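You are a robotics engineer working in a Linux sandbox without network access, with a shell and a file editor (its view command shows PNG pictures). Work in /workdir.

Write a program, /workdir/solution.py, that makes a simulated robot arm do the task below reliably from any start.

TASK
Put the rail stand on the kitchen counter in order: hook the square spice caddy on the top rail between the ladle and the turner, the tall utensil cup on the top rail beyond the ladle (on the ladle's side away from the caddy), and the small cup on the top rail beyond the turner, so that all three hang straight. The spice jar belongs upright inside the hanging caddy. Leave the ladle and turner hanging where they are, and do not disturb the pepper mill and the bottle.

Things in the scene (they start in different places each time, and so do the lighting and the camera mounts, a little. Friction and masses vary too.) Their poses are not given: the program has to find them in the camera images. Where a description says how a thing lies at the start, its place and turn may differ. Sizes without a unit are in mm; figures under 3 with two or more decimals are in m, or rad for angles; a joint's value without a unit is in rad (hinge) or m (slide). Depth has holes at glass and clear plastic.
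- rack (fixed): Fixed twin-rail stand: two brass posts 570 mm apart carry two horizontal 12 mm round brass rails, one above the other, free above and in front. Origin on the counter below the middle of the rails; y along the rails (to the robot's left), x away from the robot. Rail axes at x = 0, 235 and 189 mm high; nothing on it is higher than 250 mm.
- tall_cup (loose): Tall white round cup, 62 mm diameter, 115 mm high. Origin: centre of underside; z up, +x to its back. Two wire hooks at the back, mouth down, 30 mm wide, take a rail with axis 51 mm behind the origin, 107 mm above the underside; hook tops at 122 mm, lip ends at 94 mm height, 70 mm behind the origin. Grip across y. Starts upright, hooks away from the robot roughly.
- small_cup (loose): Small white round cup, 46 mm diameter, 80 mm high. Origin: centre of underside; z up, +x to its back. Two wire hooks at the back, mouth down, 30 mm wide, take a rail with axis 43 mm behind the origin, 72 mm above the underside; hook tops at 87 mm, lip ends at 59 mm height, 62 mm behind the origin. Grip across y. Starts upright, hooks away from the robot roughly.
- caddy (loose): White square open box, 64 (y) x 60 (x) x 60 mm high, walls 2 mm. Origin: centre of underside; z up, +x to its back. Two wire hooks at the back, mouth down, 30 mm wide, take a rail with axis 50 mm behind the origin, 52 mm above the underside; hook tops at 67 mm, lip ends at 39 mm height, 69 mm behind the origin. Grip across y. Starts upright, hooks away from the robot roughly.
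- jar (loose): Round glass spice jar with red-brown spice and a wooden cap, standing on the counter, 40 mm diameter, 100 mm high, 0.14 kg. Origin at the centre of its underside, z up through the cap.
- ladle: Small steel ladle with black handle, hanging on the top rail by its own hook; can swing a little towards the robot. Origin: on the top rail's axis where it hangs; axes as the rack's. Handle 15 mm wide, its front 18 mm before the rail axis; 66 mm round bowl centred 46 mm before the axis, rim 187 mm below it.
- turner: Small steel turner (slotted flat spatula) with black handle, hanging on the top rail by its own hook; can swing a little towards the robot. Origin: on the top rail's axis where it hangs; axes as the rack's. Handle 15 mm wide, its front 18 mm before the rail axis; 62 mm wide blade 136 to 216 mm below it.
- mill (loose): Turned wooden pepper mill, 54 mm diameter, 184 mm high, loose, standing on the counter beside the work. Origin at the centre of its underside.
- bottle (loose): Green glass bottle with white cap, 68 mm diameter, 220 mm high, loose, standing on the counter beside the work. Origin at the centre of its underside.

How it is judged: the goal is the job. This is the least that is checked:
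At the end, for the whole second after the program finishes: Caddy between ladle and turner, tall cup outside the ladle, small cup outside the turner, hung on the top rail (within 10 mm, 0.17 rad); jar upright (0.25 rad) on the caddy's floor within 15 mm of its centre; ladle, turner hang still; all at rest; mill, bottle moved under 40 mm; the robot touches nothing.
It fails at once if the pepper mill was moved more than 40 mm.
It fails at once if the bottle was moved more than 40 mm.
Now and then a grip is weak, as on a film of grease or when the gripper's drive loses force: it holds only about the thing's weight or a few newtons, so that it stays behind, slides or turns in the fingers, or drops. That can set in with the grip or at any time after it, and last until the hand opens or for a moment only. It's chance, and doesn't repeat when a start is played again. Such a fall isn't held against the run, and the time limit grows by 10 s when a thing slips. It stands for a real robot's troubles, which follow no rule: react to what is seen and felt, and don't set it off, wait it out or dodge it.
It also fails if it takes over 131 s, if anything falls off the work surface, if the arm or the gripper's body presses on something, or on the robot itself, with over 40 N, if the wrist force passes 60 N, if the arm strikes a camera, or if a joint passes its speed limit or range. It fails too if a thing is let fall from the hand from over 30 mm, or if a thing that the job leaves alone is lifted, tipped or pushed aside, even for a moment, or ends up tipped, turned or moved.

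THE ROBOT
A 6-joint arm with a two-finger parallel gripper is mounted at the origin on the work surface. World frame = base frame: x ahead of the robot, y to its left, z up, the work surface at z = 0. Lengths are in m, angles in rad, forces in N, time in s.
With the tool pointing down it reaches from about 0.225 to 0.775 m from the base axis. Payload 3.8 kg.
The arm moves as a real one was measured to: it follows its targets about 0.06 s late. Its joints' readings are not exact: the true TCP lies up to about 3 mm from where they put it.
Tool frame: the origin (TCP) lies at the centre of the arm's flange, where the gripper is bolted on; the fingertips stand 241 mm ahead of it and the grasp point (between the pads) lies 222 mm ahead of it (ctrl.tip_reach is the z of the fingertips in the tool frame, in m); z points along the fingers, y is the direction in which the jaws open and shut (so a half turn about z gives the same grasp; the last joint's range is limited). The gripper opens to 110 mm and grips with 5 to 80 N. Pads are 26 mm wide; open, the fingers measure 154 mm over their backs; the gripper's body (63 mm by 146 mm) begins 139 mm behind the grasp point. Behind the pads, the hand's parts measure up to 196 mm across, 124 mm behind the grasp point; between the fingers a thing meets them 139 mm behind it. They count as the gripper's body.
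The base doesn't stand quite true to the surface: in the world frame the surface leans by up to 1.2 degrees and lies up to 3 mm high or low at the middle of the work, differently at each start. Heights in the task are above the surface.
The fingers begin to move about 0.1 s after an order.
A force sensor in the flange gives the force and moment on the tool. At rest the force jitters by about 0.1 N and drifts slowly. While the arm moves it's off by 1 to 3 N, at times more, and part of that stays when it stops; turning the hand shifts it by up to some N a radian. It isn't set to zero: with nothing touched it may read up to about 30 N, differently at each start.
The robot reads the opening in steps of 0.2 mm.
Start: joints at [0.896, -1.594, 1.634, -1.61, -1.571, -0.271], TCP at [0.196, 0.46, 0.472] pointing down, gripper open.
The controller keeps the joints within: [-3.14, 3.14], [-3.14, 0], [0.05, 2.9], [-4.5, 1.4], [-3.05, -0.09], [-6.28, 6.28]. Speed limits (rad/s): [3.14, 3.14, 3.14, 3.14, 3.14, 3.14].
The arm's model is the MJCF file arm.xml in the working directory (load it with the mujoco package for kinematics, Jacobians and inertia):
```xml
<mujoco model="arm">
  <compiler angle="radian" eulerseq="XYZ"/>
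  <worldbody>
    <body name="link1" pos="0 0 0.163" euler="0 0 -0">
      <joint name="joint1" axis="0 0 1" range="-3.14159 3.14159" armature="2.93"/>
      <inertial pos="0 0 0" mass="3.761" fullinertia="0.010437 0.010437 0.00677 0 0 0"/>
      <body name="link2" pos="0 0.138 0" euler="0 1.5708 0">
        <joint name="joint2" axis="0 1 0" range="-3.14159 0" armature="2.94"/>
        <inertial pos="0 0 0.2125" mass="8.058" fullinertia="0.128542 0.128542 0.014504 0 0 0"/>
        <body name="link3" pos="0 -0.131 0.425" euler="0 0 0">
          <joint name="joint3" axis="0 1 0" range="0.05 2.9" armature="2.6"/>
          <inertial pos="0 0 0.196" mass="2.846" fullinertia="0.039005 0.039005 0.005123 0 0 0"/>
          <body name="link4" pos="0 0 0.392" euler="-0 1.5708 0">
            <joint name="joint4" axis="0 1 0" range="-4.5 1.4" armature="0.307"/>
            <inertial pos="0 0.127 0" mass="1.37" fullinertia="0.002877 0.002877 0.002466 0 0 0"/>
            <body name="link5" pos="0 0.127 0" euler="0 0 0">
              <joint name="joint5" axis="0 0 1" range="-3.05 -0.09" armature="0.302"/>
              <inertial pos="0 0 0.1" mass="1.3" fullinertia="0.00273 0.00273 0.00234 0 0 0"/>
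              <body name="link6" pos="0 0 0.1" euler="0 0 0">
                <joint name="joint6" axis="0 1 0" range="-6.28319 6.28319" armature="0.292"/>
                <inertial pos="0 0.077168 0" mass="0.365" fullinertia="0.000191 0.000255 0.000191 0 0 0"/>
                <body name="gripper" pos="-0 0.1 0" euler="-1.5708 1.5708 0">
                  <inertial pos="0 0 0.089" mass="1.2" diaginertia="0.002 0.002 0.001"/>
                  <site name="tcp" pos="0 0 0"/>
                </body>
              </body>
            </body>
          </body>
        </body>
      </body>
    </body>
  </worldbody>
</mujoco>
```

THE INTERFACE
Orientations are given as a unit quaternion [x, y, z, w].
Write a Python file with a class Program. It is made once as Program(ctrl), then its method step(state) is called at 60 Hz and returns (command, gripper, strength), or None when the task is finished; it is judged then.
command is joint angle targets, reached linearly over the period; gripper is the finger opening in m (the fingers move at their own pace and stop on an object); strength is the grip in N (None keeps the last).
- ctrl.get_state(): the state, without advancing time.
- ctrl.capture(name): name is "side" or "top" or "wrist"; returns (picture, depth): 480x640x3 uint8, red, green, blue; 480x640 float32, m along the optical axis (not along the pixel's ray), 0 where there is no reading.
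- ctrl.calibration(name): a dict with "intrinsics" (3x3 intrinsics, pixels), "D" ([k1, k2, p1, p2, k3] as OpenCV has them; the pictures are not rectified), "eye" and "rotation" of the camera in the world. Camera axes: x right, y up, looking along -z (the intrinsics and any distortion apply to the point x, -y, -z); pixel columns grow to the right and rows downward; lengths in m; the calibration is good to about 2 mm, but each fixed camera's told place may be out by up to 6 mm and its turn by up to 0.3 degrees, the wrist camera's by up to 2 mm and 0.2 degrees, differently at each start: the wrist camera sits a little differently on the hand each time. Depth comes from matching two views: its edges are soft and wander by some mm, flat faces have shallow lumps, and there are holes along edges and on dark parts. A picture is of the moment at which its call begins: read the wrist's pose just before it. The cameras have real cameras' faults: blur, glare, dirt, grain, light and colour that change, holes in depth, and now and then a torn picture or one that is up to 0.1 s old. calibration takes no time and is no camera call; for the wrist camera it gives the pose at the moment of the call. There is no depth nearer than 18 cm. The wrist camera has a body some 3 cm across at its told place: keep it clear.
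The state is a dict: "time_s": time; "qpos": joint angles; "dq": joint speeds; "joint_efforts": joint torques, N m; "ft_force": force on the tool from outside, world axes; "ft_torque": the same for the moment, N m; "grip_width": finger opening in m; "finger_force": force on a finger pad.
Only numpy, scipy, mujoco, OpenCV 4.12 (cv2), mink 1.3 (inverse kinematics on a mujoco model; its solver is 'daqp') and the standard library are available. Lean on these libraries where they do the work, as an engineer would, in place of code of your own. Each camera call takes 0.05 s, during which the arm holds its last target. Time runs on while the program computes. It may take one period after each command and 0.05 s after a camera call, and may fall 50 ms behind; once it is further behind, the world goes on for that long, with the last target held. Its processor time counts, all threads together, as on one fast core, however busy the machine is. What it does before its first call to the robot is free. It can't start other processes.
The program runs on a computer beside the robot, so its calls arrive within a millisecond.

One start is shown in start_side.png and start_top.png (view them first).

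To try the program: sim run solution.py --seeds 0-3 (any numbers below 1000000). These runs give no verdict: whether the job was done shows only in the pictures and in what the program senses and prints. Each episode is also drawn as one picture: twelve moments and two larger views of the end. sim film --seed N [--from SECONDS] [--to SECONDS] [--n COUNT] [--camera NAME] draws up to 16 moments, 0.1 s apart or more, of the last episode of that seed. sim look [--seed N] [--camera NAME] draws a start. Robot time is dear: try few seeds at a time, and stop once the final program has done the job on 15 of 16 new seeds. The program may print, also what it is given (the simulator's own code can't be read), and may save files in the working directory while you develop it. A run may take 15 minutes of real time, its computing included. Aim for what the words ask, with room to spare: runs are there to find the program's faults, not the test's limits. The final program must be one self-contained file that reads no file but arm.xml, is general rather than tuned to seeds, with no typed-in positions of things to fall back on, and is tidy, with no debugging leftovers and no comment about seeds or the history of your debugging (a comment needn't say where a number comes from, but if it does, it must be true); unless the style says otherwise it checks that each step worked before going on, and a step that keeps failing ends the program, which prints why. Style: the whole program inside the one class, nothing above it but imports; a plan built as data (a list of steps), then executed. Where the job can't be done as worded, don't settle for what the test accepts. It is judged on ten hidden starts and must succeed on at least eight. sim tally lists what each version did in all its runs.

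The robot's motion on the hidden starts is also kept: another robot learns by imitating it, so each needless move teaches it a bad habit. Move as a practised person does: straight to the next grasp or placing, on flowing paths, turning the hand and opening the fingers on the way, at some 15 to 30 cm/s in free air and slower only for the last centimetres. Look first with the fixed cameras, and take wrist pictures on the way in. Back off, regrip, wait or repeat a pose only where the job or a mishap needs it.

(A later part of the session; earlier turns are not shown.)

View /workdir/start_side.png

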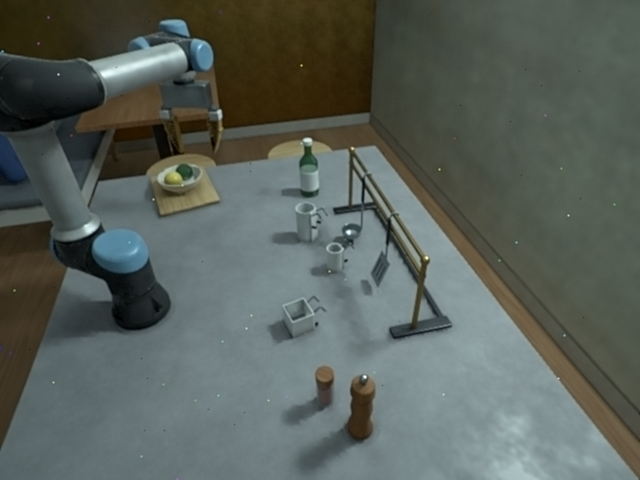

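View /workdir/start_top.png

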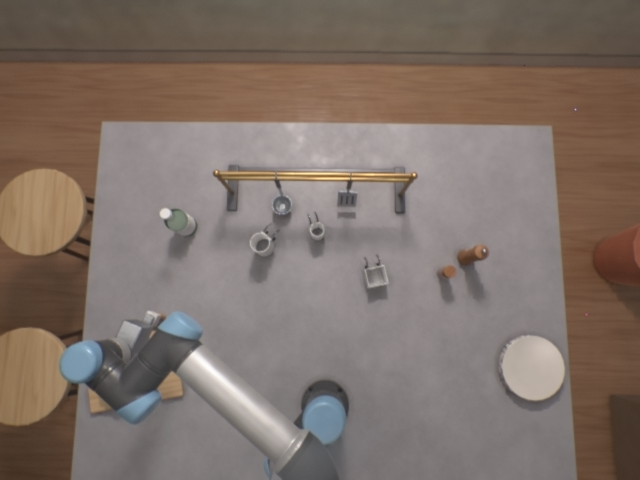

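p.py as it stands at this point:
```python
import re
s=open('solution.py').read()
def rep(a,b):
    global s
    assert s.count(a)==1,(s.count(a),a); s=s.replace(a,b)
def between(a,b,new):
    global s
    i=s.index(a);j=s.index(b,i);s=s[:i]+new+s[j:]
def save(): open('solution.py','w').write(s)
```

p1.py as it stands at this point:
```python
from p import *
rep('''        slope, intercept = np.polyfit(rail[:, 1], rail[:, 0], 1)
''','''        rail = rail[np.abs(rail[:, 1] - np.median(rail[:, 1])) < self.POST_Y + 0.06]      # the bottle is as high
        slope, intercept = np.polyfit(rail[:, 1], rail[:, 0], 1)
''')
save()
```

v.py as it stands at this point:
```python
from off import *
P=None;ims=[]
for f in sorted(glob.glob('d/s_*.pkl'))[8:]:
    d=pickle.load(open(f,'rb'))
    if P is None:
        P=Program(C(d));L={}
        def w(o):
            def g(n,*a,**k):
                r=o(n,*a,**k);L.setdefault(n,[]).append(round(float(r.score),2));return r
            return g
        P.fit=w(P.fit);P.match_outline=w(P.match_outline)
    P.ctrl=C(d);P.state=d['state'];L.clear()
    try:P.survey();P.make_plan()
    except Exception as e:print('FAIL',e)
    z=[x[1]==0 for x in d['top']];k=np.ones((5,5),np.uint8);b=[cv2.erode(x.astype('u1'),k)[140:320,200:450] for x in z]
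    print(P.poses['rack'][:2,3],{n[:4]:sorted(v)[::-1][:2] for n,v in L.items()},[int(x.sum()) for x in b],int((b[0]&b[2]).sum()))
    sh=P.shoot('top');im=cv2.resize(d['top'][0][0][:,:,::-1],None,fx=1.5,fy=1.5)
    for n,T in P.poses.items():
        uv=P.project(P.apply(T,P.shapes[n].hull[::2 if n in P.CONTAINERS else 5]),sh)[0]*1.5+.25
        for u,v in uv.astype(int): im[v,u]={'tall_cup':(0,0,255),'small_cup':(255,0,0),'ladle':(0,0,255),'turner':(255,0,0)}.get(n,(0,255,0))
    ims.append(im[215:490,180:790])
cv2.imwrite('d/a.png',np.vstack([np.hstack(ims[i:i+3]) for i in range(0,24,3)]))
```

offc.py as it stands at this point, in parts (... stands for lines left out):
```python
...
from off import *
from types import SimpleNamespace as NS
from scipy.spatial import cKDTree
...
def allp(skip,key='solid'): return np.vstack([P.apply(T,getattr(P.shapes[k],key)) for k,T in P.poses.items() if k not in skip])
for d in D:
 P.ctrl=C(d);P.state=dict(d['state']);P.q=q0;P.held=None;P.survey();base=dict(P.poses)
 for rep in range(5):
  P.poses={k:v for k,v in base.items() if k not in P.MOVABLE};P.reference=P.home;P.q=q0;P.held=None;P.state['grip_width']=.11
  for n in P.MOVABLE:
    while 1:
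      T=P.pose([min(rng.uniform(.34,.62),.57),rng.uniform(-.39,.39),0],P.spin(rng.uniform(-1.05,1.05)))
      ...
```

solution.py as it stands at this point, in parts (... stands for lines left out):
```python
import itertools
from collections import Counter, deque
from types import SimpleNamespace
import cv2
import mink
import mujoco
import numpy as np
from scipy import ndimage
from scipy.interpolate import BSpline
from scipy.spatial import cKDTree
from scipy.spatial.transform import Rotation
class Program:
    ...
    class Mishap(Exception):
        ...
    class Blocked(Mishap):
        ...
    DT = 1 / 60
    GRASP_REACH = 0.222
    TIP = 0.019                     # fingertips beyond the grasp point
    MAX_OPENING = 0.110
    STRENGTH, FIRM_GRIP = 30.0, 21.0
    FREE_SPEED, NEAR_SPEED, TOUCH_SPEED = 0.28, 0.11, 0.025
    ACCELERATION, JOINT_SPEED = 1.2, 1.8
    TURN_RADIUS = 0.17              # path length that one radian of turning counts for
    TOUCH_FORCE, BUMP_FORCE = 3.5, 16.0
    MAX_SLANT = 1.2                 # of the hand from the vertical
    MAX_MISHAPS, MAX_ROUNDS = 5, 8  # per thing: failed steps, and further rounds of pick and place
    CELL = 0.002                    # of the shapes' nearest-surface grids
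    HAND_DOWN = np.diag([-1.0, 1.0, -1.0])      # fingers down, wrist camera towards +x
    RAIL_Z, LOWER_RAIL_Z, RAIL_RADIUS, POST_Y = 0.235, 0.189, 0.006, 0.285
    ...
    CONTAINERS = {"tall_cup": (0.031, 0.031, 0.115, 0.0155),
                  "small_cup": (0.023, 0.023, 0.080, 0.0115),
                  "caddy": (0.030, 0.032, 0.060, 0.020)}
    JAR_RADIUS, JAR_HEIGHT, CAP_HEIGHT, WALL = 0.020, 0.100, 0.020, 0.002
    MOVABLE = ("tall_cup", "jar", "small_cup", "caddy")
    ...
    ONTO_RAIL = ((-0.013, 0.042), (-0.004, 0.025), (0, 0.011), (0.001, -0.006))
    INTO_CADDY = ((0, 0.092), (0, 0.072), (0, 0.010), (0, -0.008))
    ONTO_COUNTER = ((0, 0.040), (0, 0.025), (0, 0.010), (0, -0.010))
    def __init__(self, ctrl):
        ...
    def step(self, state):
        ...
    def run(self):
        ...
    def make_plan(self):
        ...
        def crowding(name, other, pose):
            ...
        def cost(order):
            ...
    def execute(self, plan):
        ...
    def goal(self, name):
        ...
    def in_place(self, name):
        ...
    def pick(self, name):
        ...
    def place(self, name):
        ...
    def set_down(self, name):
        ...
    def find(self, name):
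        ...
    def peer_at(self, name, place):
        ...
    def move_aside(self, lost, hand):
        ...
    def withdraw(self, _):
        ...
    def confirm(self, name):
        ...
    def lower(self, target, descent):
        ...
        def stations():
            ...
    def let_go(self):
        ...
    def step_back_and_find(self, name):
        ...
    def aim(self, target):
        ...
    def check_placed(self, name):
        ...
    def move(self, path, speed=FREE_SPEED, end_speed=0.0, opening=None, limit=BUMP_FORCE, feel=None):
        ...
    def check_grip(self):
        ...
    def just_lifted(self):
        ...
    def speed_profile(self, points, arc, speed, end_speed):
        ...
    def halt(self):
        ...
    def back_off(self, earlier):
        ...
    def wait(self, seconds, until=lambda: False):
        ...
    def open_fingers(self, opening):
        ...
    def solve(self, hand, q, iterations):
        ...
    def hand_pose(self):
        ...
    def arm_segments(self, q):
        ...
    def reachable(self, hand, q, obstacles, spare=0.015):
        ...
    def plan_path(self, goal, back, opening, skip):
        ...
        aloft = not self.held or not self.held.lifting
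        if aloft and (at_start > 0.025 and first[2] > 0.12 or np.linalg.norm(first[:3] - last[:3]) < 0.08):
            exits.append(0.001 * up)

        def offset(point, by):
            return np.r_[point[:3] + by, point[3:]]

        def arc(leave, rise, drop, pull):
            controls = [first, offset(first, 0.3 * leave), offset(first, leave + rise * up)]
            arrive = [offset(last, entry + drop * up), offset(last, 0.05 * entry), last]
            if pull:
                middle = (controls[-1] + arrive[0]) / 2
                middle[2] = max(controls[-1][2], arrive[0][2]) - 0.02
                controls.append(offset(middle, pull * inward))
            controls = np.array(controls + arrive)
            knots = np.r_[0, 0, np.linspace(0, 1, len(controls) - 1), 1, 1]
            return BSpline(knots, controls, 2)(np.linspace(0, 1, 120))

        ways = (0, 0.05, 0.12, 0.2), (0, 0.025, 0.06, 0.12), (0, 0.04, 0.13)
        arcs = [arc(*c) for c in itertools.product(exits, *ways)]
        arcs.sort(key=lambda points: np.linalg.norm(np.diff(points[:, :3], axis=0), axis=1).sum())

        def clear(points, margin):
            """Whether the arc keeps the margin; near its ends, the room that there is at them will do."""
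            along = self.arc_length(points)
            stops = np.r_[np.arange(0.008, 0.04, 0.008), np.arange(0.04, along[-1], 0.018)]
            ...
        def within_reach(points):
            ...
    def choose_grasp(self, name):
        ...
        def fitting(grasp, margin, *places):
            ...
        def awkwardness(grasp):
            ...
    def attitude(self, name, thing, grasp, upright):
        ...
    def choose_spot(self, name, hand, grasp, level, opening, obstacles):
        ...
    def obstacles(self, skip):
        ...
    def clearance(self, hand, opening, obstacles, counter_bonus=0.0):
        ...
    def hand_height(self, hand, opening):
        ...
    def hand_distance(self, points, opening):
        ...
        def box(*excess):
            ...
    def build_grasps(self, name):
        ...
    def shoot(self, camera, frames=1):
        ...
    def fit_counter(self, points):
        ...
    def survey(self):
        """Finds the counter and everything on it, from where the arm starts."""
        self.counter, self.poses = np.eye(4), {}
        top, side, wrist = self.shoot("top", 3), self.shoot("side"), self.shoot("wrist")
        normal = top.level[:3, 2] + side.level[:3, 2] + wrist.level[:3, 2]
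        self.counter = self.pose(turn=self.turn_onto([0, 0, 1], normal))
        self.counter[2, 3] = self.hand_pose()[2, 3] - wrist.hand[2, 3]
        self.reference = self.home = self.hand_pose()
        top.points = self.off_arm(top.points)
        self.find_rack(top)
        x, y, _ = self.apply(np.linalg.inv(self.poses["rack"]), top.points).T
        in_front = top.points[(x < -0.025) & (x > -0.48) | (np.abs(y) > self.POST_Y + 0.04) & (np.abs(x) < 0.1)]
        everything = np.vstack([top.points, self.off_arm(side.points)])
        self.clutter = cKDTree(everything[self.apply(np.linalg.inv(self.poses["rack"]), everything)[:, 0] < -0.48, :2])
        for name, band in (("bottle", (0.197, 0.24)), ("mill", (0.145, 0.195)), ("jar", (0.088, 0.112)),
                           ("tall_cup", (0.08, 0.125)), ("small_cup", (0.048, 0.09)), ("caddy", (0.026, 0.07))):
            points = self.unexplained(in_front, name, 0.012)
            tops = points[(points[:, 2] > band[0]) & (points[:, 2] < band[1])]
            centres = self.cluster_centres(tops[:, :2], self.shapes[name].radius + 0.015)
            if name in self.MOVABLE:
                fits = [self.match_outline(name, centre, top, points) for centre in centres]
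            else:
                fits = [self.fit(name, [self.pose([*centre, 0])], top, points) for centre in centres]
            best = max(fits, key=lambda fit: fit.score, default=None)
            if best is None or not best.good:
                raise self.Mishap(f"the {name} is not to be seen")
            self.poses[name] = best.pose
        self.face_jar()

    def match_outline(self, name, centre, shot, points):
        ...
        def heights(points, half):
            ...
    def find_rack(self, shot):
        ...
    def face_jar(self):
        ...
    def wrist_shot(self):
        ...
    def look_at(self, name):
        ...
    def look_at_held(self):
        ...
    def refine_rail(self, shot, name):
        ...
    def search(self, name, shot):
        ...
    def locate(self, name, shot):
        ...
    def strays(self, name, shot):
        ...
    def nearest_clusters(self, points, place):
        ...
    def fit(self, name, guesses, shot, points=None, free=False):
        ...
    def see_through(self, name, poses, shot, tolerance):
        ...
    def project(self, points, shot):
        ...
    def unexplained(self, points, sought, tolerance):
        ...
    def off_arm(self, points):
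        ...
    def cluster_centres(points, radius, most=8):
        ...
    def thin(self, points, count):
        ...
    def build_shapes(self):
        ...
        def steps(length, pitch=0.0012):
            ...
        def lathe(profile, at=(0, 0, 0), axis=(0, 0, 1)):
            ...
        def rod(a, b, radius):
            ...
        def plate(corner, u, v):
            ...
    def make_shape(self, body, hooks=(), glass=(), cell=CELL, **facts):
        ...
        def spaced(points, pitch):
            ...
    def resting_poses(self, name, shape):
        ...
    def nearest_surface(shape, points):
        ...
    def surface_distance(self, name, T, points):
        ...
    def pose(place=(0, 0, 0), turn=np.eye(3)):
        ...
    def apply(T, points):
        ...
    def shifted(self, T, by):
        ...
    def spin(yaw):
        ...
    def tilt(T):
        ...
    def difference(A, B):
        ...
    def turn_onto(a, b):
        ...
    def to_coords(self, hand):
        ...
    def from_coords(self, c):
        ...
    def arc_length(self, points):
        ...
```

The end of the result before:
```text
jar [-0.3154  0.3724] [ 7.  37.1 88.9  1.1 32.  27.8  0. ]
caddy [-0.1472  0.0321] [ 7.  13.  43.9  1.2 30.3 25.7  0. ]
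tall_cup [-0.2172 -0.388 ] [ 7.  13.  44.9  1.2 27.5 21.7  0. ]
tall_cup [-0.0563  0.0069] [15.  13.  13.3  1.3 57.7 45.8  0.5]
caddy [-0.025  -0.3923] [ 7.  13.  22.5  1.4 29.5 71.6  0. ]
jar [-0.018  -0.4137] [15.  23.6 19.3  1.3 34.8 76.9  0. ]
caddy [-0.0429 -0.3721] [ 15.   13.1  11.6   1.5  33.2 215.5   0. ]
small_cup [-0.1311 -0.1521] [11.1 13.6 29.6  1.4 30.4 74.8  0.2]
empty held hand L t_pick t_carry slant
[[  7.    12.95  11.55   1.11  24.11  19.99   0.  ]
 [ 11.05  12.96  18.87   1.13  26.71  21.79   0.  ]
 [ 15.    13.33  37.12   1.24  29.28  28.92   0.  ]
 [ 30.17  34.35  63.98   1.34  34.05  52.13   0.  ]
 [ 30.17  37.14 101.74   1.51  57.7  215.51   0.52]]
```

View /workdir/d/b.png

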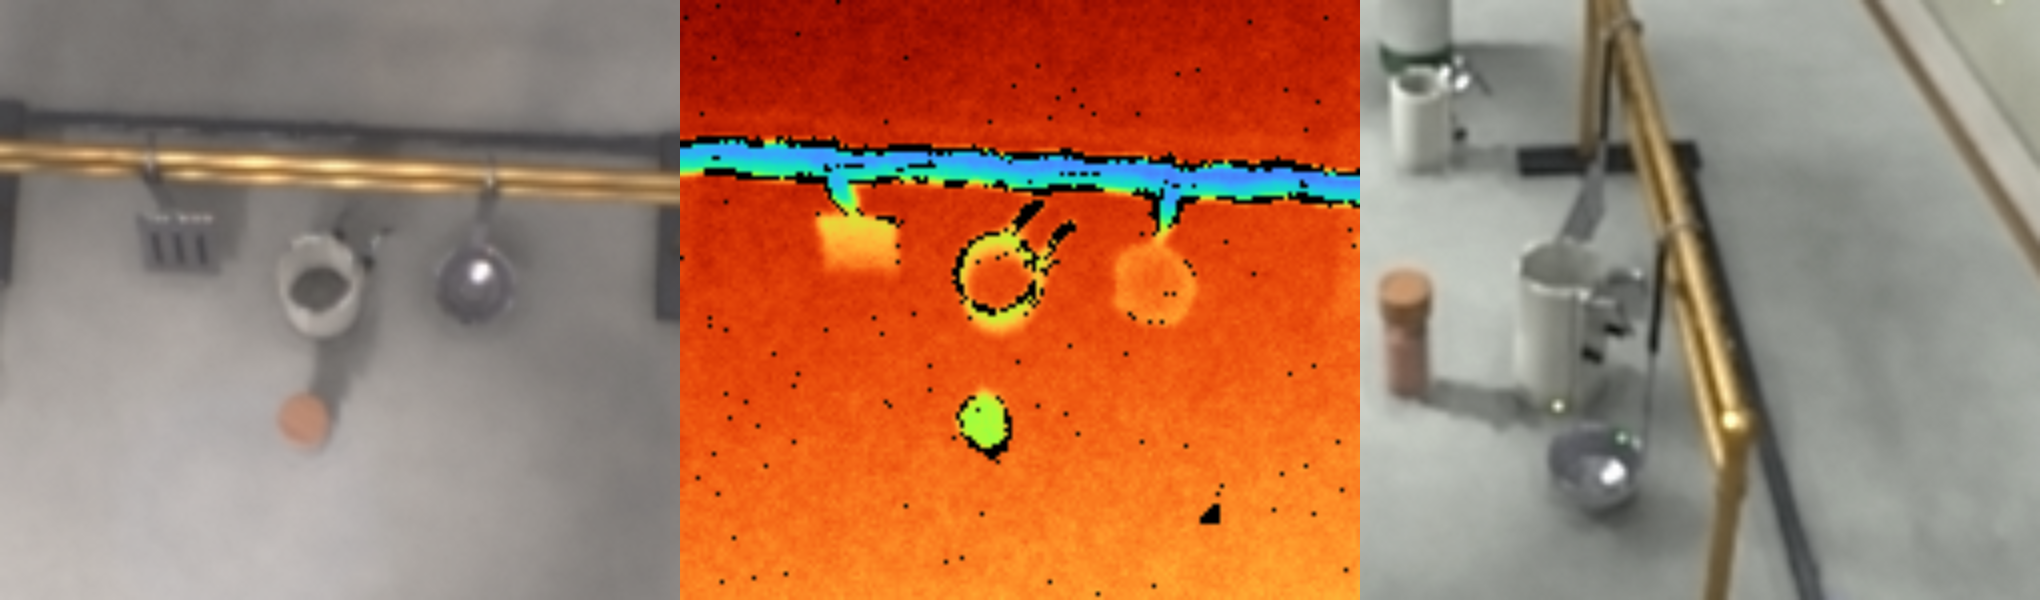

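```bash
cd /workdir; cat > p1.py <<'E'
from p import *
between('        x, y, _ = self.apply(np.linalg.inv(self.poses["rack"]), top.points).T','        everything =','''        to_rack = np.linalg.inv(self.poses["rack"])
''')
rep('everything[self.apply(np.linalg.inv(self.poses["rack"]), everything)[:, 0] < -0.48, :2]','everything[self.apply(to_rack, everything)[:, 0] < -0.48, :2]')
rep('''            points = self.unexplained(in_front, name, 0.012)
            tops = points[(points[:, 2] > band[0]) & (points[:, 2] < band[1])]
''','''            points = self.unexplained(top.points, name, 0.012)
            x, y, z = self.apply(to_rack, points).T
            # The rails' soft edges smear points over all heights below and behind them.
            off_rails = (x < -0.025) | (np.abs(y) > self.POST_Y + 0.04)
            tops = points[off_rails & (x > -0.48) & (z > band[0]) & (z < band[1])]
            points = points[off_rails | (z < 0.13)]
''')
save()
E
python p1.py; python v.py | awk '{$NF="";print}' | cut -c1-175; for s in 412 413 414 415; do sim look --seed $s --camera top; done
```

View /workdir/d/a.png

```text
[ 0.5827 -0.042 ] {'bott': [254.85], 'mill': [381.01], 'jar': [0.73, 0.51], 'tall': [0.89], 'smal': [0.94, 0.4], 'cadd': [0.95, 0.93]} [20, 0, 117] 
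[0.6867 0.0854] {'bott': [265.19], 'mill': [404.84], 'jar': [0.96, 0.53], 'tall': [0.92], 'smal': [0.96], 'cadd': [0.91, 0.89]} [27, 0, 31] 
[0.6934 0.0413] {'bott': [245.45], 'mill': [389.0], 'jar': [0.96, 0.54], 'tall': [0.97], 'smal': [0.93, 0.52], 'cadd': [0.94, 0.93]} [0, 0, 0] 
[0.6749 0.1154] {'bott': [243.35], 'mill': [369.76], 'jar': [0.85, 0.4], 'tall': [0.95], 'smal': [0.95], 'cadd': [0.97, 0.95]} [0, 4, 28] 
[0.6981 0.0565] {'bott': [238.56], 'mill': [391.66], 'jar': [0.76, 0.57], 'tall': [0.96, 0.96], 'smal': [0.95, 0.47], 'cadd': [0.9, 0.9]} [6, 10, 17] 
[0.6504 0.0965] {'bott': [256.17], 'mill': [385.79], 'jar': [0.85, 0.56], 'tall': [0.93, 0.92], 'smal': [0.95, 0.51], 'cadd': [0.92, 0.9]} [0, 0, 1] 
[ 0.5616 -0.0899] {'bott': [240.73], 'mill': [392.2], 'jar': [0.95, 0.5], 'tall': [0.95, 0.92], 'smal': [0.93, 0.33], 'cadd': [0.93, 0.46]} [0, 0, 62] 
[ 0.6808 -0.0471] {'bott': [267.14], 'mill': [362.3], 'jar': [0.86, 0.5], 'tall': [0.95, 0.94], 'smal': [0.96, 0.44], 'cadd': [0.92, 0.9]} [0, 0, 1] 
[0.6767 0.0244] {'bott': [258.34], 'mill': [380.23], 'jar': [0.92, 0.46], 'tall': [0.94], 'smal': [0.96, 0.55], 'cadd': [0.93, 0.93]} [0, 22, 22] 
[ 0.6807 -0.0881] {'bott': [233.66], 'mill': [379.49], 'jar': [0.82, 0.47], 'tall': [0.89, 0.89], 'smal': [0.94, 0.41], 'cadd': [0.85, 0.83]} [0, 61, 0] 
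[ 0.6422 -0.1131] {'bott': [235.63], 'mill': [367.42], 'jar': [0.97, 0.5], 'tall': [0.96], 'smal': [0.95, 0.52], 'cadd': [0.93, 0.91]} [0, 0, 0] 
[0.6706 0.0924] {'bott': [231.6], 'mill': [388.4], 'jar': [0.96, 0.56], 'tall': [0.95, 0.95], 'smal': [0.96, 0.48], 'cadd': [0.95, 0.92]} [0, 26, 2] 
[0.584 0.1667] {'bott': [249.15], 'mill': [364.87], 'jar': [0.86, 0.54], 'tall': [0.95, 0.94], 'smal': [0.94, 0.52], 'cadd': [0.92, 0.91]} [27, 0, 0] 
[0.5889 0.0232] {'bott': [271.58], 'mill': [370.54], 'jar': [0.74, 0.43], 'tall': [0.89], 'smal': [0.95], 'cadd': [0.95, 0.94]} [0, 0, 0] 
[0.6463 0.079 ] {'bott': [213.18], 'mill': [364.65], 'jar': [0.95, 0.52], 'tall': [0.82], 'smal': [0.94, 0.38], 'cadd': [0.9, 0.9]} [5, 5, 5] 
[0.6337 0.0741] {'bott': [218.2], 'mill': [364.43], 'jar': [0.92, 0.45], 'tall': [0.78, 0.76], 'smal': [0.89, 0.39], 'cadd': [0.94, 0.39]} [20, 8, 3] 
[ 0.7014 -0.0427] {'bott': [248.59], 'mill': [401.62], 'jar': [0.9, 0.53], 'tall': [0.93, 0.92], 'smal': [0.93], 'cadd': [0.94, 0.94]} [11, 0, 0] 
[ 0.5989 -0.0837] {'bott': [251.21], 'mill': [367.84], 'jar': [0.97, 0.48], 'tall': [0.89], 'smal': [0.88, 0.48], 'cadd': [0.89, 0.88]} [15, 2, 3] 
[0.5528 0.0443] {'bott': [261.5], 'mill': [330.57], 'jar': [0.96, 0.55], 'tall': [0.95, 0.93], 'smal': [0.93], 'cadd': [0.94, 0.42]} [9, 7, 24] 
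[0.649 0.0328] {'bott': [251.2], 'mill': [386.76], 'jar': [0.96, 0.53], 'tall': [0.97], 'smal': [0.95, 0.55], 'cadd': [0.92, 0.92]} [8, 0, 0] 
[ 0.6727 -0.005 ] {'bott': [217.6], 'mill': [328.44], 'jar': [0.85, 0.54], 'tall': [0.94], 'smal': [0.94], 'cadd': [0.95, 0.94]} [0, 0, 3] 
[0.6715 0.039 ] {'bott': [248.72], 'mill': [377.04], 'jar': [0.95, 0.57], 'tall': [0.96, 0.96], 'smal': [0.94, 0.48], 'cadd': [0.94, 0.93]} [7, 0, 0] 
[0.6504 0.1025] {'bott': [238.05], 'mill': [341.67], 'jar': [0.89, 0.52], 'tall': [0.96], 'smal': [0.95, 0.52], 'cadd': [0.94, 0.92]} [0, 0, 8] 
[0.5798 0.1035] {'bott': [242.46], 'mill': [354.73], 'jar': [0.88, 0.49], 'tall': [0.96], 'smal': [0.92, 0.58], 'cadd': [0.93, 0.55]} [0, 0, 0] 
[ 0.6892 -0.0648] {'bott': [228.36], 'mill': [363.62], 'jar': [0.93, 0.49], 'tall': [0.96], 'smal': [0.93], 'cadd': [0.9, 0.9]} [14, 15, 15] 
picture: /workdir/pics/look_1.png
picture: /workdir/pics/look_2.png
picture: /workdir/pics/look_3.png
picture: /workdir/pics/look_4.png
```

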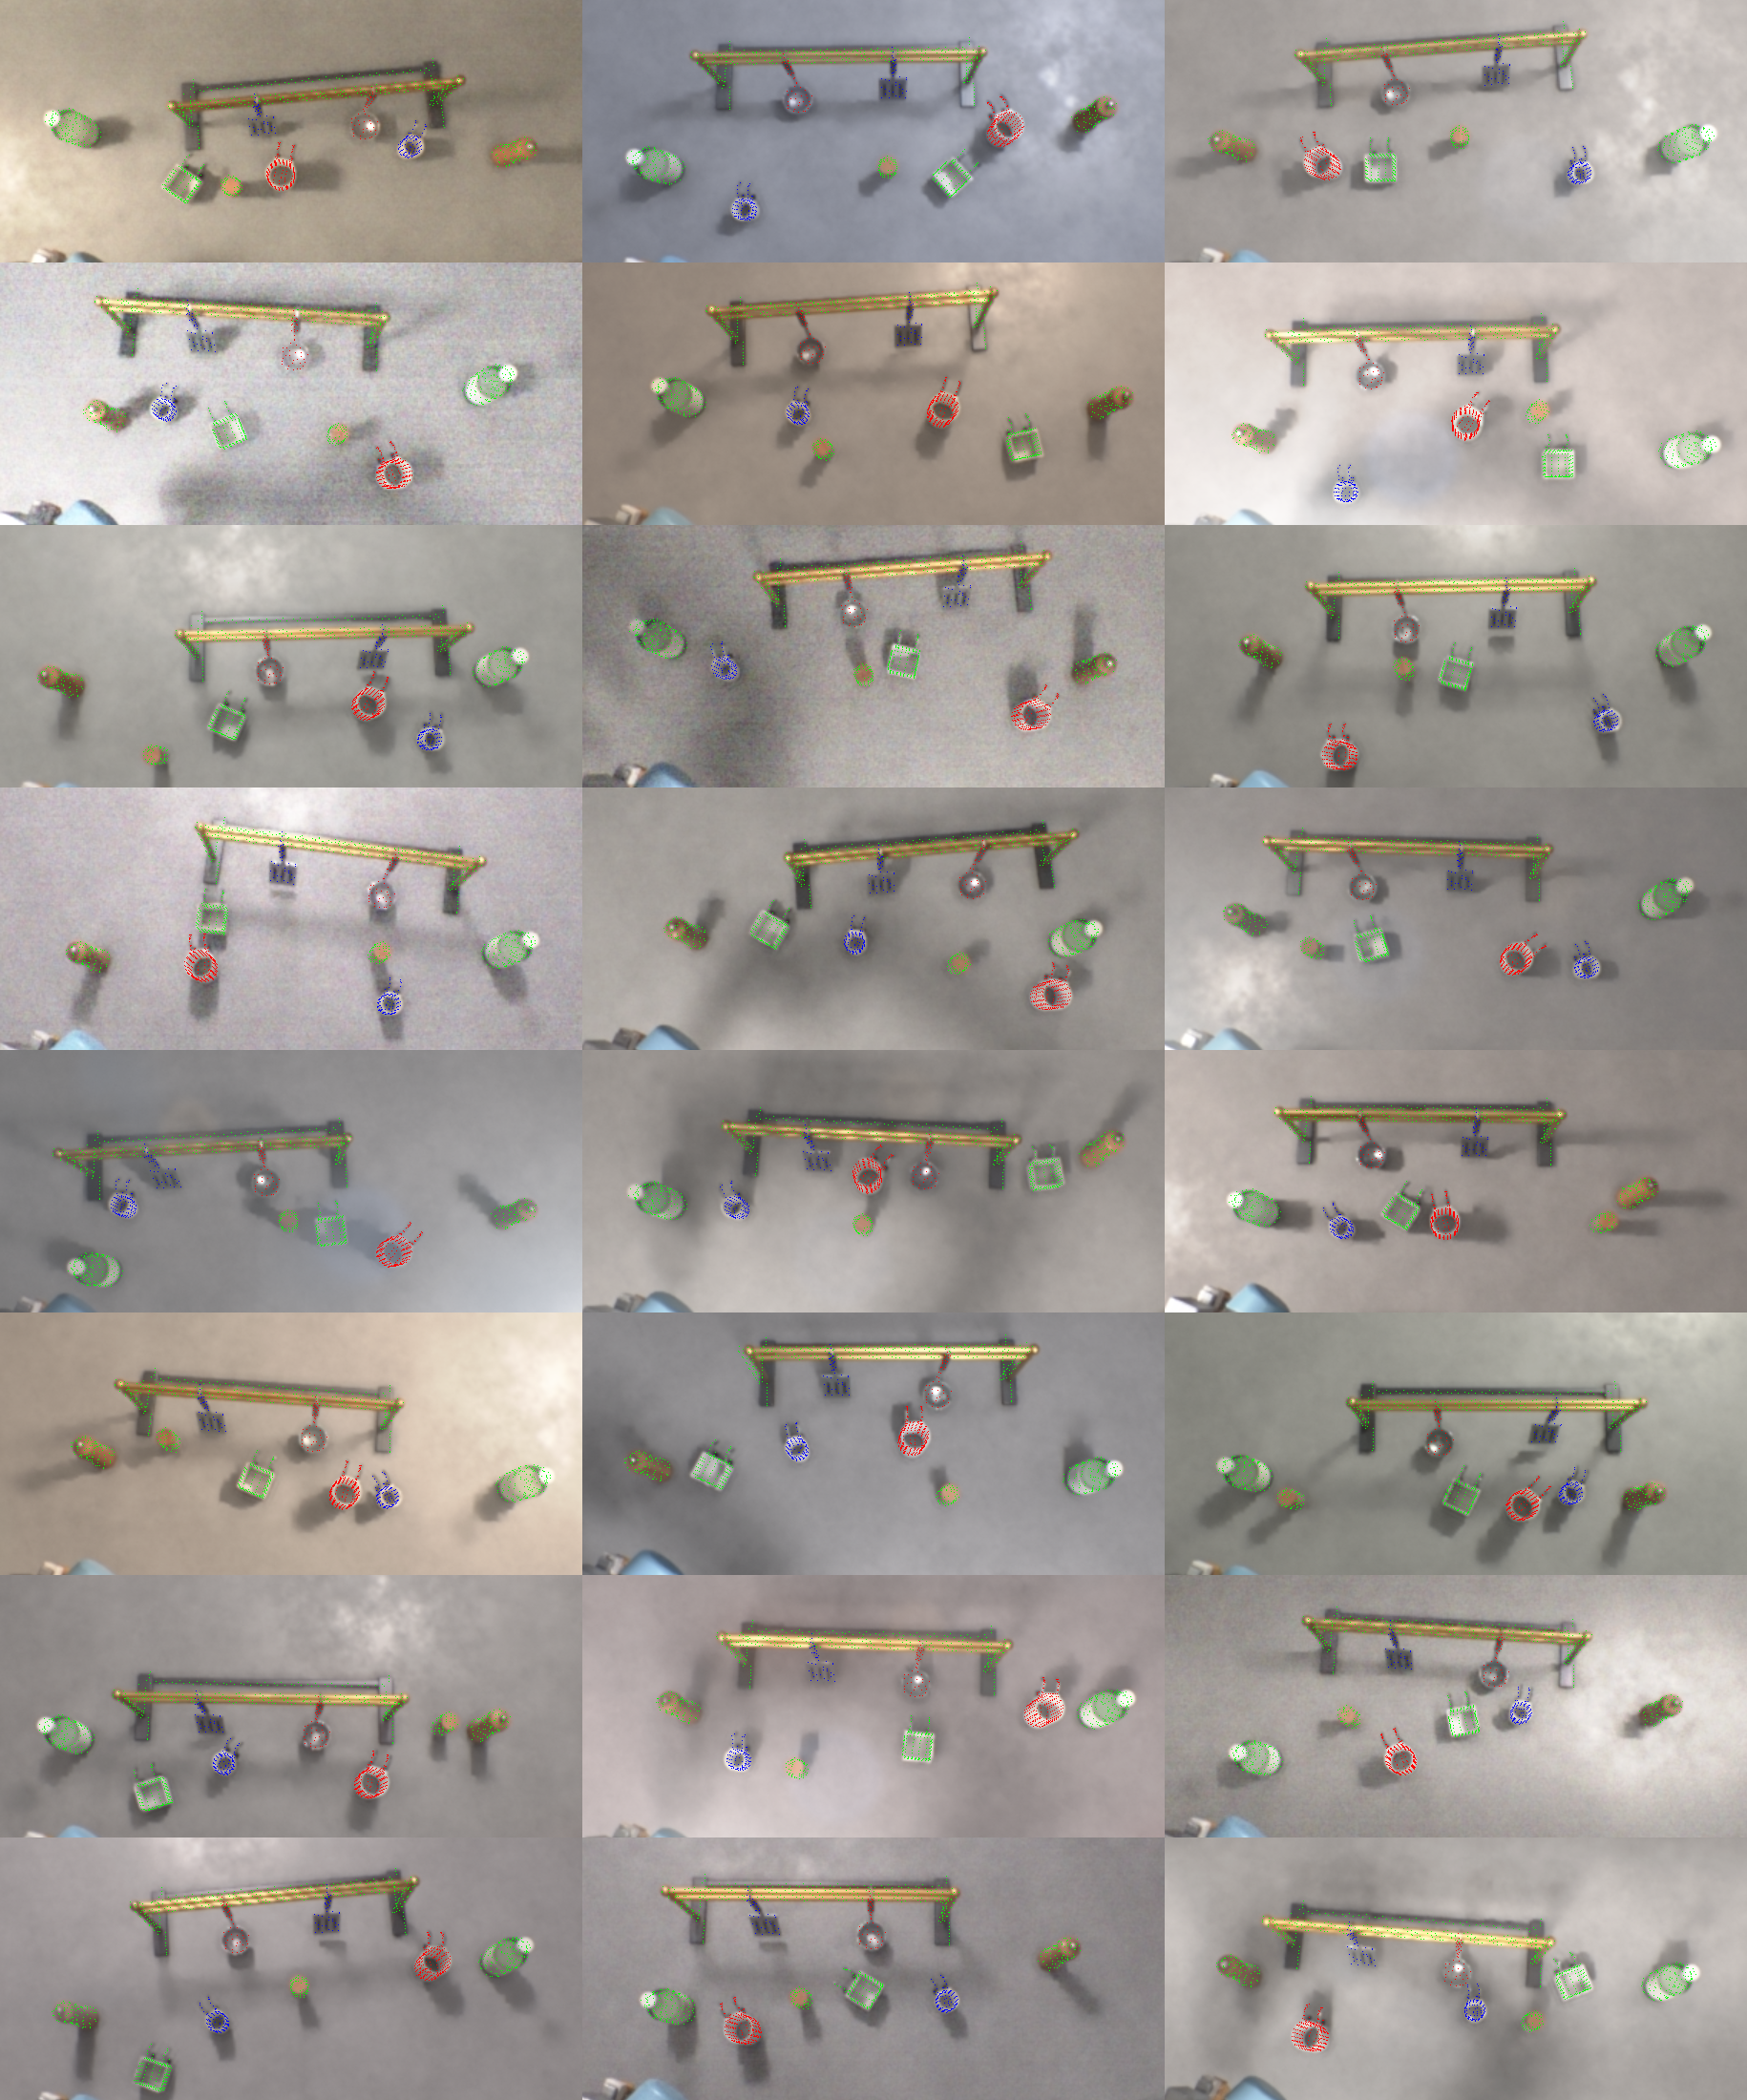

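```bash
cd /workdir; sed -i -e 's/\[0\]<-.105/[0]<-.05/' -e 's/min(rng.uniform(.34,.62),.57)/rng.uniform(.34,.57)/' -e 's/>.028 and/>.02 and/' -e 's/range(5)/range(2)/' offc.py; OMP_NUM_THREADS=1 OPENBLAS_NUM_THREADS=1 python offc.py 3; sim run solution.py --seeds 306,412-415 | grep -v printed
```

```text
restage small_cup [0.3903 0.2573]
restage jar [0.5546 0.0658]
FAIL jar in no clear path [-0.0504  0.0027  0.    ]
restage caddy [0.5546 0.0713]
empty held hand L t_pick t_carry slant
[[  7.    12.95   8.11   1.11  25.02  20.98   0.  ]
 [ 11.05  12.96  16.58   1.13  28.1   23.61   0.  ]
 [ 15.    13.08  41.55   1.23  31.28  31.12   0.  ]
 [ 30.17  35.4   54.07   1.33  35.65  55.38   0.  ]
 [ 31.51  37.14 101.44   1.49 141.26 115.18   0.17]]
seed 306: ran (27.77 s, 0.42 s of it while the program computed)
  peaks (forces smoothed over 0.04 s; joint_speed as a share of its limit): {'wrist_N': 6.9, 'joint_speed': 0.35}
    Done at 26.4 s: the containers hang and the jar is in the caddy.
seed 412: ran (26.92 s, 0.58 s of it while the program computed)
  peaks (forces smoothed over 0.04 s; joint_speed as a share of its limit): {'wrist_N': 8.42, 'joint_speed': 0.47}
    Done at 25.6 s: the containers hang and the jar is in the caddy.
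seed 413: ran (28.02 s, 0.45 s of it while the program computed)
  peaks (forces smoothed over 0.04 s; joint_speed as a share of its limit): {'wrist_N': 9.2, 'joint_speed': 0.43}
    Done at 26.7 s: the containers hang and the jar is in the caddy.
seed 414: ran (28.67 s, 0.37 s of it while the program computed)
  peaks (forces smoothed over 0.04 s; joint_speed as a share of its limit): {'wrist_N': 6.6, 'joint_speed': 0.28}
    Done at 27.3 s: the containers hang and the jar is in the caddy.
seed 415: ran (26.76 s, 0.29 s of it while the program computed)
  peaks (forces smoothed over 0.04 s; joint_speed as a share of its limit): {'wrist_N': 7.2, 'joint_speed': 0.36}
    Done at 25.4 s: the containers hang and the jar is in the caddy.
seed 306 drawn, picture: /workdir/pics/film_73_306.png
seed 412 drawn, picture: /workdir/pics/film_73_412.png
seed 413 drawn, picture: /workdir/pics/film_73_413.png
seed 414 drawn, picture: /workdir/pics/film_73_414.png
seed 415 drawn, picture: /workdir/pics/film_73_415.png
5 run
```

```bash
cd /workdir; cat > p1.py <<'E'
from p import *
rep("def arc(leave, rise, drop, pull):","def arc(leave, rise, approach, pull):")
rep("offset(last, entry + drop * up)","offset(last, approach)")
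rep("        ways = (0, 0.05, 0.12, 0.2), (0, 0.025, 0.06, 0.12), (0, 0.04, 0.13)\n","        approaches = [entry + drop * up for drop in (0, 0.025, 0.06, 0.12)] + [3 * entry]\n")
rep("itertools.product(exits, *ways)]","itertools.product(exits, (0, 0.05, 0.12, 0.2), approaches, (0, 0.04, 0.13))]")
save()
E
python p1.py; OMP_NUM_THREADS=1 OPENBLAS_NUM_THREADS=1 python offc.py 3; awk 'length>120' solution.py; sed -n '/# -* perception/,/def strays/p' solution.py
```

```text
restage small_cup [0.3903 0.2573]
restage jar [0.5546 0.0658]
restage jar [0.5027 0.0493]
restage caddy [0.5546 0.0713]
empty held hand L t_pick t_carry slant
[[  7.    12.95   8.11   1.11  29.9   22.54   0.  ]
 [ 11.05  12.96  16.58   1.13  31.31  25.88   0.  ]
 [ 15.    13.08  41.55   1.23  35.85  35.27   0.  ]
 [ 30.17  35.4   54.07   1.33  41.25  57.69   0.  ]
 [ 31.51  37.14 101.44   1.49 197.81 137.69   0.17]]
    # ---------------------------------------------------------------- perception

    def shoot(self, camera, frames=1):
        """A depth picture (the mean of some frames) as points above the counter, without the hand's."""
        self.state = self.ctrl.get_state()
        hand, calibration = self.hand_pose(), self.ctrl.calibration(camera)
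        depths = np.array([self.ctrl.capture(camera)[1] for _ in range(frames)])
        depth = depths.sum(0) / np.maximum((depths > 0).sum(0), 1).astype(np.float32)
        lens, stride = (calibration["intrinsics"], calibration["D"]), 2 if camera == "wrist" else 1
        if camera not in self.rays:
            pixels = np.mgrid[0:480:stride, 0:640:stride][::-1].reshape(2, -1).T.astype(np.float32)
            flat = cv2.undistortPoints(pixels[:, None], *lens)[:, 0]
            self.rays[camera] = np.c_[flat[:, 0], -flat[:, 1], -np.ones(len(flat))]
        eye = self.pose(calibration["eye"], Rotation.from_quat(calibration["rotation"]).as_matrix())
        eye = np.linalg.inv(self.counter) @ eye
        ranges = depth[::stride, ::stride].ravel()
        points = self.apply(eye, self.rays[camera] * ranges[:, None])
        reach = np.hypot(points[:, 0], points[:, 1])
        usable = (ranges > 0) & (np.abs(points[:, 2]) < 0.45) & (reach > 0.15) & (reach < 0.95) & (points[:, 0] > 0.05)
        # Each picture is levelled on the counter it shows. That also takes out most of the
        # error of a late wrist picture, since those are taken while the hand comes down.
        level = self.fit_counter(points[usable & (np.abs(points[:, 2]) < 0.025)])
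        fix = np.linalg.inv(level)
        if camera == "wrist":
            fix = self.pose([0, 0, self.apply(fix, hand[:3, 3])[2] - hand[2, 3]])
            hand = fix @ hand
        raised = points @ fix[2, :3] + fix[2, 3] > (0.007 if camera == "wrist" else 0.014)
        points = self.apply(fix, points[usable & raised])
        points = points[self.hand_distance(self.apply(np.linalg.inv(hand), points), self.state["grip_width"]) > 0.001]
        return SimpleNamespace(camera=camera, points=points, eye=fix @ eye, lens=lens, hand=hand, level=level,
                               lift=fix[2, 3], nearest=cv2.erode(depth, np.ones((3, 3), np.uint8)),
                               noise=0.002 if camera == "wrist" else 0.005)

    def fit_counter(self, points):
        """The frame of the plane through most of the points."""
        if len(points) < 500:
            raise self.Mishap("the picture does not show the counter")
        points = self.thin(points, 3000)
        design = np.c_[points[:, :2], np.ones(len(points))]
        keep = np.abs(points[:, 2] - np.median(points[:, 2])) < 0.012
        for tolerance in (0.008, 0.005, 0.004, 0.004):
            plane = np.linalg.lstsq(design[keep], points[keep, 2], rcond=None)[0]
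            keep = np.abs(design @ plane - points[:, 2]) < tolerance
        return self.pose([0, 0, plane[2]], self.turn_onto([0, 0, 1], [-plane[0], -plane[1], 1]))

    def survey(self):
        """Finds the counter and everything on it, from where the arm starts."""
        self.counter, self.poses = np.eye(4), {}
        top, side, wrist = self.shoot("top", 3), self.shoot("side"), self.shoot("wrist")
        normal = top.level[:3, 2] + side.level[:3, 2] + wrist.level[:3, 2]
        self.counter = self.pose(turn=self.turn_onto([0, 0, 1], normal))
        self.counter[2, 3] = self.hand_pose()[2, 3] - wrist.hand[2, 3]
        self.reference = self.home = self.hand_pose()
        top.points = self.off_arm(top.points)
        self.find_rack(top)
        to_rack = np.linalg.inv(self.poses["rack"])
        everything = np.vstack([top.points, self.off_arm(side.points)])
        self.clutter = cKDTree(everything[self.apply(to_rack, everything)[:, 0] < -0.48, :2])
        for name, band in (("bottle", (0.197, 0.24)), ("mill", (0.145, 0.195)), ("jar", (0.088, 0.112)),
                           ("tall_cup", (0.08, 0.125)), ("small_cup", (0.048, 0.09)), ("caddy", (0.026, 0.07))):
            points = self.unexplained(top.points, name, 0.012)
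            x, y, z = self.apply(to_rack, points).T
            # The rails' soft edges smear points over all heights below and behind them.
            off_rails = (x < -0.025) | (np.abs(y) > self.POST_Y + 0.04)
            tops = points[off_rails & (x > -0.48) & (z > band[0]) & (z < band[1])]
            points = points[off_rails | (z < 0.13)]
            centres = self.cluster_centres(tops[:, :2], self.shapes[name].radius + 0.015)
            if name in self.MOVABLE:
                fits = [self.match_outline(name, centre, top, points) for centre in centres]
            else:
                fits = [self.fit(name, [self.pose([*centre, 0])], top, points) for centre in centres]
            best = max(fits, key=lambda fit: fit.score, default=None)
            if best is None or not best.good:
                raise self.Mishap(f"the {name} is not to be seen")
            self.poses[name] = best.pose
        self.face_jar()

    def match_outline(self, name, centre, shot, points):
        """A standing thing's pose near centre, by template matching on the picture of heights.

        From afar, depth smears thin walls and hooks too much for ICP, but their outline is plain.
        """
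        def heights(points, half):
            column, row = (np.rint(self.project(points, shot)[0]).astype(int) - middle + half).T
            inside = (np.minimum(row, column) >= 0) & (np.maximum(row, column) <= 2 * half)
            picture = np.zeros((2 * half + 1, 2 * half + 1), np.float32)
            np.maximum.at(picture, (row[inside], column[inside]), points[inside, 2].astype(np.float32))
            return cv2.GaussianBlur(np.sqrt(picture), (0, 0), 0.8)

        shape, half, slide = self.shapes[name], 30, 12
        pixels = self.project(np.r_[centre, 0.7 * shape.height] + 0.01 * np.eye(3, k=-1), shot)[0]
        middle, metres = np.rint(pixels[0]).astype(int), 0.01 * np.linalg.inv(pixels[1:] - pixels[0])
        seen, solid, matches = heights(points, half + slide), shape.visible[shape.visible[:, 2] > 0.014], []
        for yaw in [0.0] if name == "jar" else np.radians(np.arange(-96, 97, 6)):
            T = self.pose([*centre, 0], self.spin(yaw))
            likeness = cv2.matchTemplate(seen, heights(self.apply(T, solid), half), cv2.TM_CCOEFF_NORMED)
            _, score, _, where = cv2.minMaxLoc(likeness)
            matches.append((score, self.shifted(T, [*(np.subtract(where, slide) @ metres), 0])))
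        score, T = max(matches, key=lambda match: match[0])
        return SimpleNamespace(pose=T, score=score, good=score > 0.5)

    def find_rack(self, shot):
        high = shot.points[np.abs(shot.points[:, 2] - self.RAIL_Z) < 0.014, :2]
        if len(high) < 100:
            raise self.Mishap("the rail is not to be seen")
        ends = high[self.rng.integers(len(high), size=(60, 2))]
        ways = ends[:, 1] - ends[:, 0] + 1e-9
        across = ways[:, ::-1] * [1, -1] / np.linalg.norm(ways, axis=1)[:, None]
        on_line = np.abs(high @ across.T - np.sum(ends[:, 0] * across, axis=1)) < 0.012
        rail = high[on_line[:, on_line.sum(0).argmax()]]
        rail = rail[np.abs(rail[:, 1] - np.median(rail[:, 1])) < self.POST_Y + 0.06]      # the bottle is as high
        slope, intercept = np.polyfit(rail[:, 1], rail[:, 0], 1)
        low, far = np.percentile(rail[:, 1], [0.5, 99.5])
        if abs((far - low) * np.hypot(1, slope) - 2 * self.POST_Y) > 0.05:
            raise self.Mishap("only part of the rail is to be seen")
        middle = (low + far) / 2
        rack = self.pose([intercept + slope * middle, middle, 0], self.spin(-np.arctan(slope)))
        self.poses["rack"] = rack
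        points = self.apply(np.linalg.inv(rack), shot.points)
        points = points[(np.abs(points[:, 0] + 0.04) < 0.05) & (np.abs(points[:, 1]) < 0.26) & (points[:, 2] < 0.17)]
        places = np.arange(-0.22, 0.221, 0.004)
        support = {}
        for name in ("ladle", "turner"):
            distances = np.array([self.surface_distance(name, self.pose([0, y, 0]), points) for y in places])
            support[name] = np.exp(-(distances / 0.005) ** 2).sum(1)
        pairs = (support["ladle"][:, None] + support["turner"]) * (np.abs(places[:, None] - places) > 0.1)
        i, j = np.unravel_index(pairs.argmax(), pairs.shape)
        if min(support["ladle"][i], support["turner"][j]) < 30:
            raise self.Mishap("the ladle or the turner is not to be seen")
        ladle, turner = places[i], places[j]
        self.poses.update(ladle=rack @ self.pose([0, ladle, 0]), turner=rack @ self.pose([0, turner, 0]))
        post = np.sign(ladle - turner) * self.POST_Y
        self.along_rail = {"caddy": (ladle + turner) / 2, "tall_cup": (ladle + post) / 2,
                           "small_cup": (turner - post) / 2}

    def face_jar(self):
        """The jar is round: a standing one is taken to face as the rack does."""
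        if self.tilt(self.poses["jar"]) < 0.3:
            self.poses["jar"][:3, :3] = self.turn_onto([0, 0, 1], self.poses["jar"][:3, 2]) @ self.poses["rack"][:3, :3]

    def wrist_shot(self):
        """A wrist picture, whose view of the counter also trims the counter's height hereabouts."""
        shot = self.shoot("wrist")
        self.counter[2, 3] -= np.clip(shot.lift, -0.002, 0.002)
        return shot

    def look_at(self, name):
        """Refines the pose of a thing under the hand."""
        shot, before = self.wrist_shot(), self.poses[name]
        standing = self.tilt(before) < 0.02 and abs(before[2, 3]) < 0.003
        turns = (0, -0.3, 0.3, -np.pi / 2, np.pi / 2) if standing and name != "jar" else (0,)
        fit = self.fit(name, [before @ self.pose(turn=self.spin(a)) for a in turns], shot,
                       free=not standing and name != "jar")
        if not fit.good:
            if not self.search(name, shot):
                raise self.Mishap("it is not under the hand")
            return
        self.poses[name] = fit.pose
        if standing and name not in self.seen_close:
            # The top camera's error is much the same for all things, above all for neighbours.
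            for other in set(self.poses) - self.seen_close - {name}:
                self.poses[other] = self.shifted(self.poses[other], fit.pose[:3, 3] - before[:3, 3])
        self.seen_close.add(name)
        self.face_jar()

    def look_at_held(self):
        """Measures how the thing sits in the fingers, and the rail or the caddy below it."""
        shot, name = self.wrist_shot(), self.held.name
        fit = self.fit(name, [shot.hand @ self.held.pose], shot, free=True)
        if not fit.good:
            slips = [self.pose([0, 0, slide]) @ self.pose(turn=Rotation.from_euler("y", turn).as_matrix())
                     for slide in (0, 0.012, 0.025, 0.04) for turn in np.radians([0, -15, 15, -35, 35, -60, 60])]
            fit = self.fit(name, [shot.hand @ slip @ self.held.pose for slip in slips], shot, free=True)
        if fit.good:
            seen = np.linalg.inv(shot.hand) @ fit.pose
            if name == "jar":
                seen[:3, :3] = self.turn_onto(self.held.pose[:3, 2], seen[:3, 2]) @ self.held.pose[:3, :3]
            shift, turn = self.difference(seen, self.held.pose)
            if name != "jar" or shift > 0.005 or turn > 0.08:
                self.held.pose = seen
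        elif self.held.spot is None:
            raise self.Mishap("it can't be made out in the fingers")
        self.poses[name] = shot.hand @ self.held.pose
        if self.held.spot is not None:
            return
        if name == "jar":
            fit = self.fit("caddy", [self.poses["caddy"]], shot, free=True)
            if fit.good:
                self.poses["caddy"] = fit.pose
            elif self.see_through("caddy", self.poses["caddy"][None], shot, 0.03)[0] > 0.25:
                self.poses["caddy"][2, 3] = 0.0     # fallen, to be looked for below its place
            if not self.in_place("caddy"):
                raise self.Mishap("the caddy no longer hangs in its place")
        else:
            self.refine_rail(shot, name)

    def refine_rail(self, shot, name):
        points = shot.points[self.surface_distance(name, self.poses[name], shot.points) > 0.004]
        points = self.apply(np.linalg.inv(self.poses["rack"]), points)
        points = points[(np.abs(points[:, 2] - self.RAIL_Z - 0.004) < 0.005) & (np.abs(points[:, 0]) < 0.025)
                        & (np.abs(points[:, 1]) < self.POST_Y - 0.015)]
        if len(points) < 100:
            raise self.Mishap("the rail is not under the hand")
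        keep = np.abs(points[:, 0] - np.median(points[:, 0])) < 0.012
        for _ in range(3):
            slope, intercept = np.polyfit(points[keep, 1], points[keep, 0], 1)
            keep = np.abs(points[:, 0] - slope * points[:, 1] - intercept) < self.RAIL_RADIUS + 0.001
        rack = self.poses["rack"] @ self.pose([intercept, 0, 0], self.spin(-np.arctan(slope)))
        change = rack @ np.linalg.inv(self.poses["rack"])
        for other in ["rack", "ladle", "turner"] + [n for n in self.CONTAINERS if n != name and self.in_place(n)]:
            self.poses[other] = change @ self.poses[other]
            self.seen_close.add(other)

    def search(self, name, shot):
        """Looks for a thing in a wrist picture, and for any other that it may have knocked over."""
        if not self.locate(name, shot):
            return False
        for other in self.MOVABLE:
            if other != name and self.see_through(other, self.poses[other][None], shot, 0.02)[0] > 0.3:
                self.locate(other, shot)
        return True

    def locate(self, name, shot):
        """Tries the thing's place, where it was last, and every way of lying among the stray points."""
        shape, points = self.shapes[name], self.strays(name, shot)
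        fits = [self.fit(name, [self.goal(name), self.poses[name]], shot, points, free=True)]
        for centre in self.nearest_clusters(points, self.poses[name][:2, 3])[:3]:
            guesses = [self.pose(turn=self.spin(yaw)) @ rest
                       for rest in shape.rests for yaw in np.arange(12) * np.pi / 6]
            guesses = [self.shifted(T, np.r_[centre - self.apply(T, shape.visible.mean(0))[:2], 0]) for T in guesses]
            fits.append(self.fit(name, guesses, shot, points))
            fits.append(self.fit(name, guesses, shot, points, free=True))
        # A pose that rests plainly on the counter is preferred to one that fits hardly better.
        best = max(fits, key=lambda fit: fit.good * fit.score * (1.0 if fit.free else 1.15))
        if not best.good or best.score < 40:
            return False
        self.poses[name] = best.pose
        self.seen_close.add(name)
        self.face_jar()
        return True

    def strays(self, name, shot):
```

```bash
cd /workdir; sed -i 's/\[n for n in self.CONTAINERS if n != name and self.in_place(n)\]/[n for n in self.MOVABLE if n != name and self.in_place(n)]/' solution.py; md5sum solution.py; sim run solution.py --seeds 500-507 | grep -v -E "printed|drawn"
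```

```text
98bce6cb162565095be0d633d83b839c  solution.py
seed 500: ran (27.31 s, 0.29 s of it while the program computed)
  peaks (forces smoothed over 0.04 s; joint_speed as a share of its limit): {'wrist_N': 6.99, 'joint_speed': 0.37}
    Done at 26.0 s: the containers hang and the jar is in the caddy.
seed 501: ran (29.79 s, 0.29 s of it while the program computed)
  peaks (forces smoothed over 0.04 s; joint_speed as a share of its limit): {'wrist_N': 8.17, 'joint_speed': 0.29}
    Done at 28.4 s: the containers hang and the jar is in the caddy.
seed 502: ran (28.17 s, 0.31 s of it while the program computed)
  peaks (forces smoothed over 0.04 s; joint_speed as a share of its limit): {'wrist_N': 6.39, 'joint_speed': 0.54}
    Done at 26.8 s: the containers hang and the jar is in the caddy.
seed 503: ran (27.5 s, 0.28 s of it while the program computed)
  peaks (forces smoothed over 0.04 s; joint_speed as a share of its limit): {'wrist_N': 6.51, 'joint_speed': 0.34}
    Done at 26.1 s: the containers hang and the jar is in the caddy.
seed 504: ran (28.06 s, 2.66 s of it while the program computed)
  peaks (forces smoothed over 0.04 s; joint_speed as a share of its limit): {'wrist_N': 7.73, 'joint_speed': 0.54}
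    26.4 s, place jar: it does not come to rest in its place
    26.4 s, set_down jar: no free spot to put it down
    26.4 s, set_down jar: no free spot to put it down
    26.4 s, set_down jar: no free spot to put it down
    26.4 s, set_down jar: no free spot to put it down
    26.4 s, set_down jar: no free spot to put it down
    Stopped, set_down jar keeps failing: no free spot to put it down.
seed 505: ran (27.37 s, 0.32 s of it while the program computed)
  peaks (forces smoothed over 0.04 s; joint_speed as a share of its limit): {'wrist_N': 5.78, 'joint_speed': 0.33}
    Done at 26.0 s: the containers hang and the jar is in the caddy.
seed 506: ran (27.67 s, 0.33 s of it while the program computed)
  peaks (forces smoothed over 0.04 s; joint_speed as a share of its limit): {'wrist_N': 7.58, 'joint_speed': 0.36}
    Done at 26.3 s: the containers hang and the jar is in the caddy.
seed 507: ran (29.47 s, 0.35 s of it while the program computed)
  peaks (forces smoothed over 0.04 s; joint_speed as a share of its limit): {'wrist_N': 7.52, 'joint_speed': 0.31}
    Done at 28.1 s: the containers hang and the jar is in the caddy.
8 run
```

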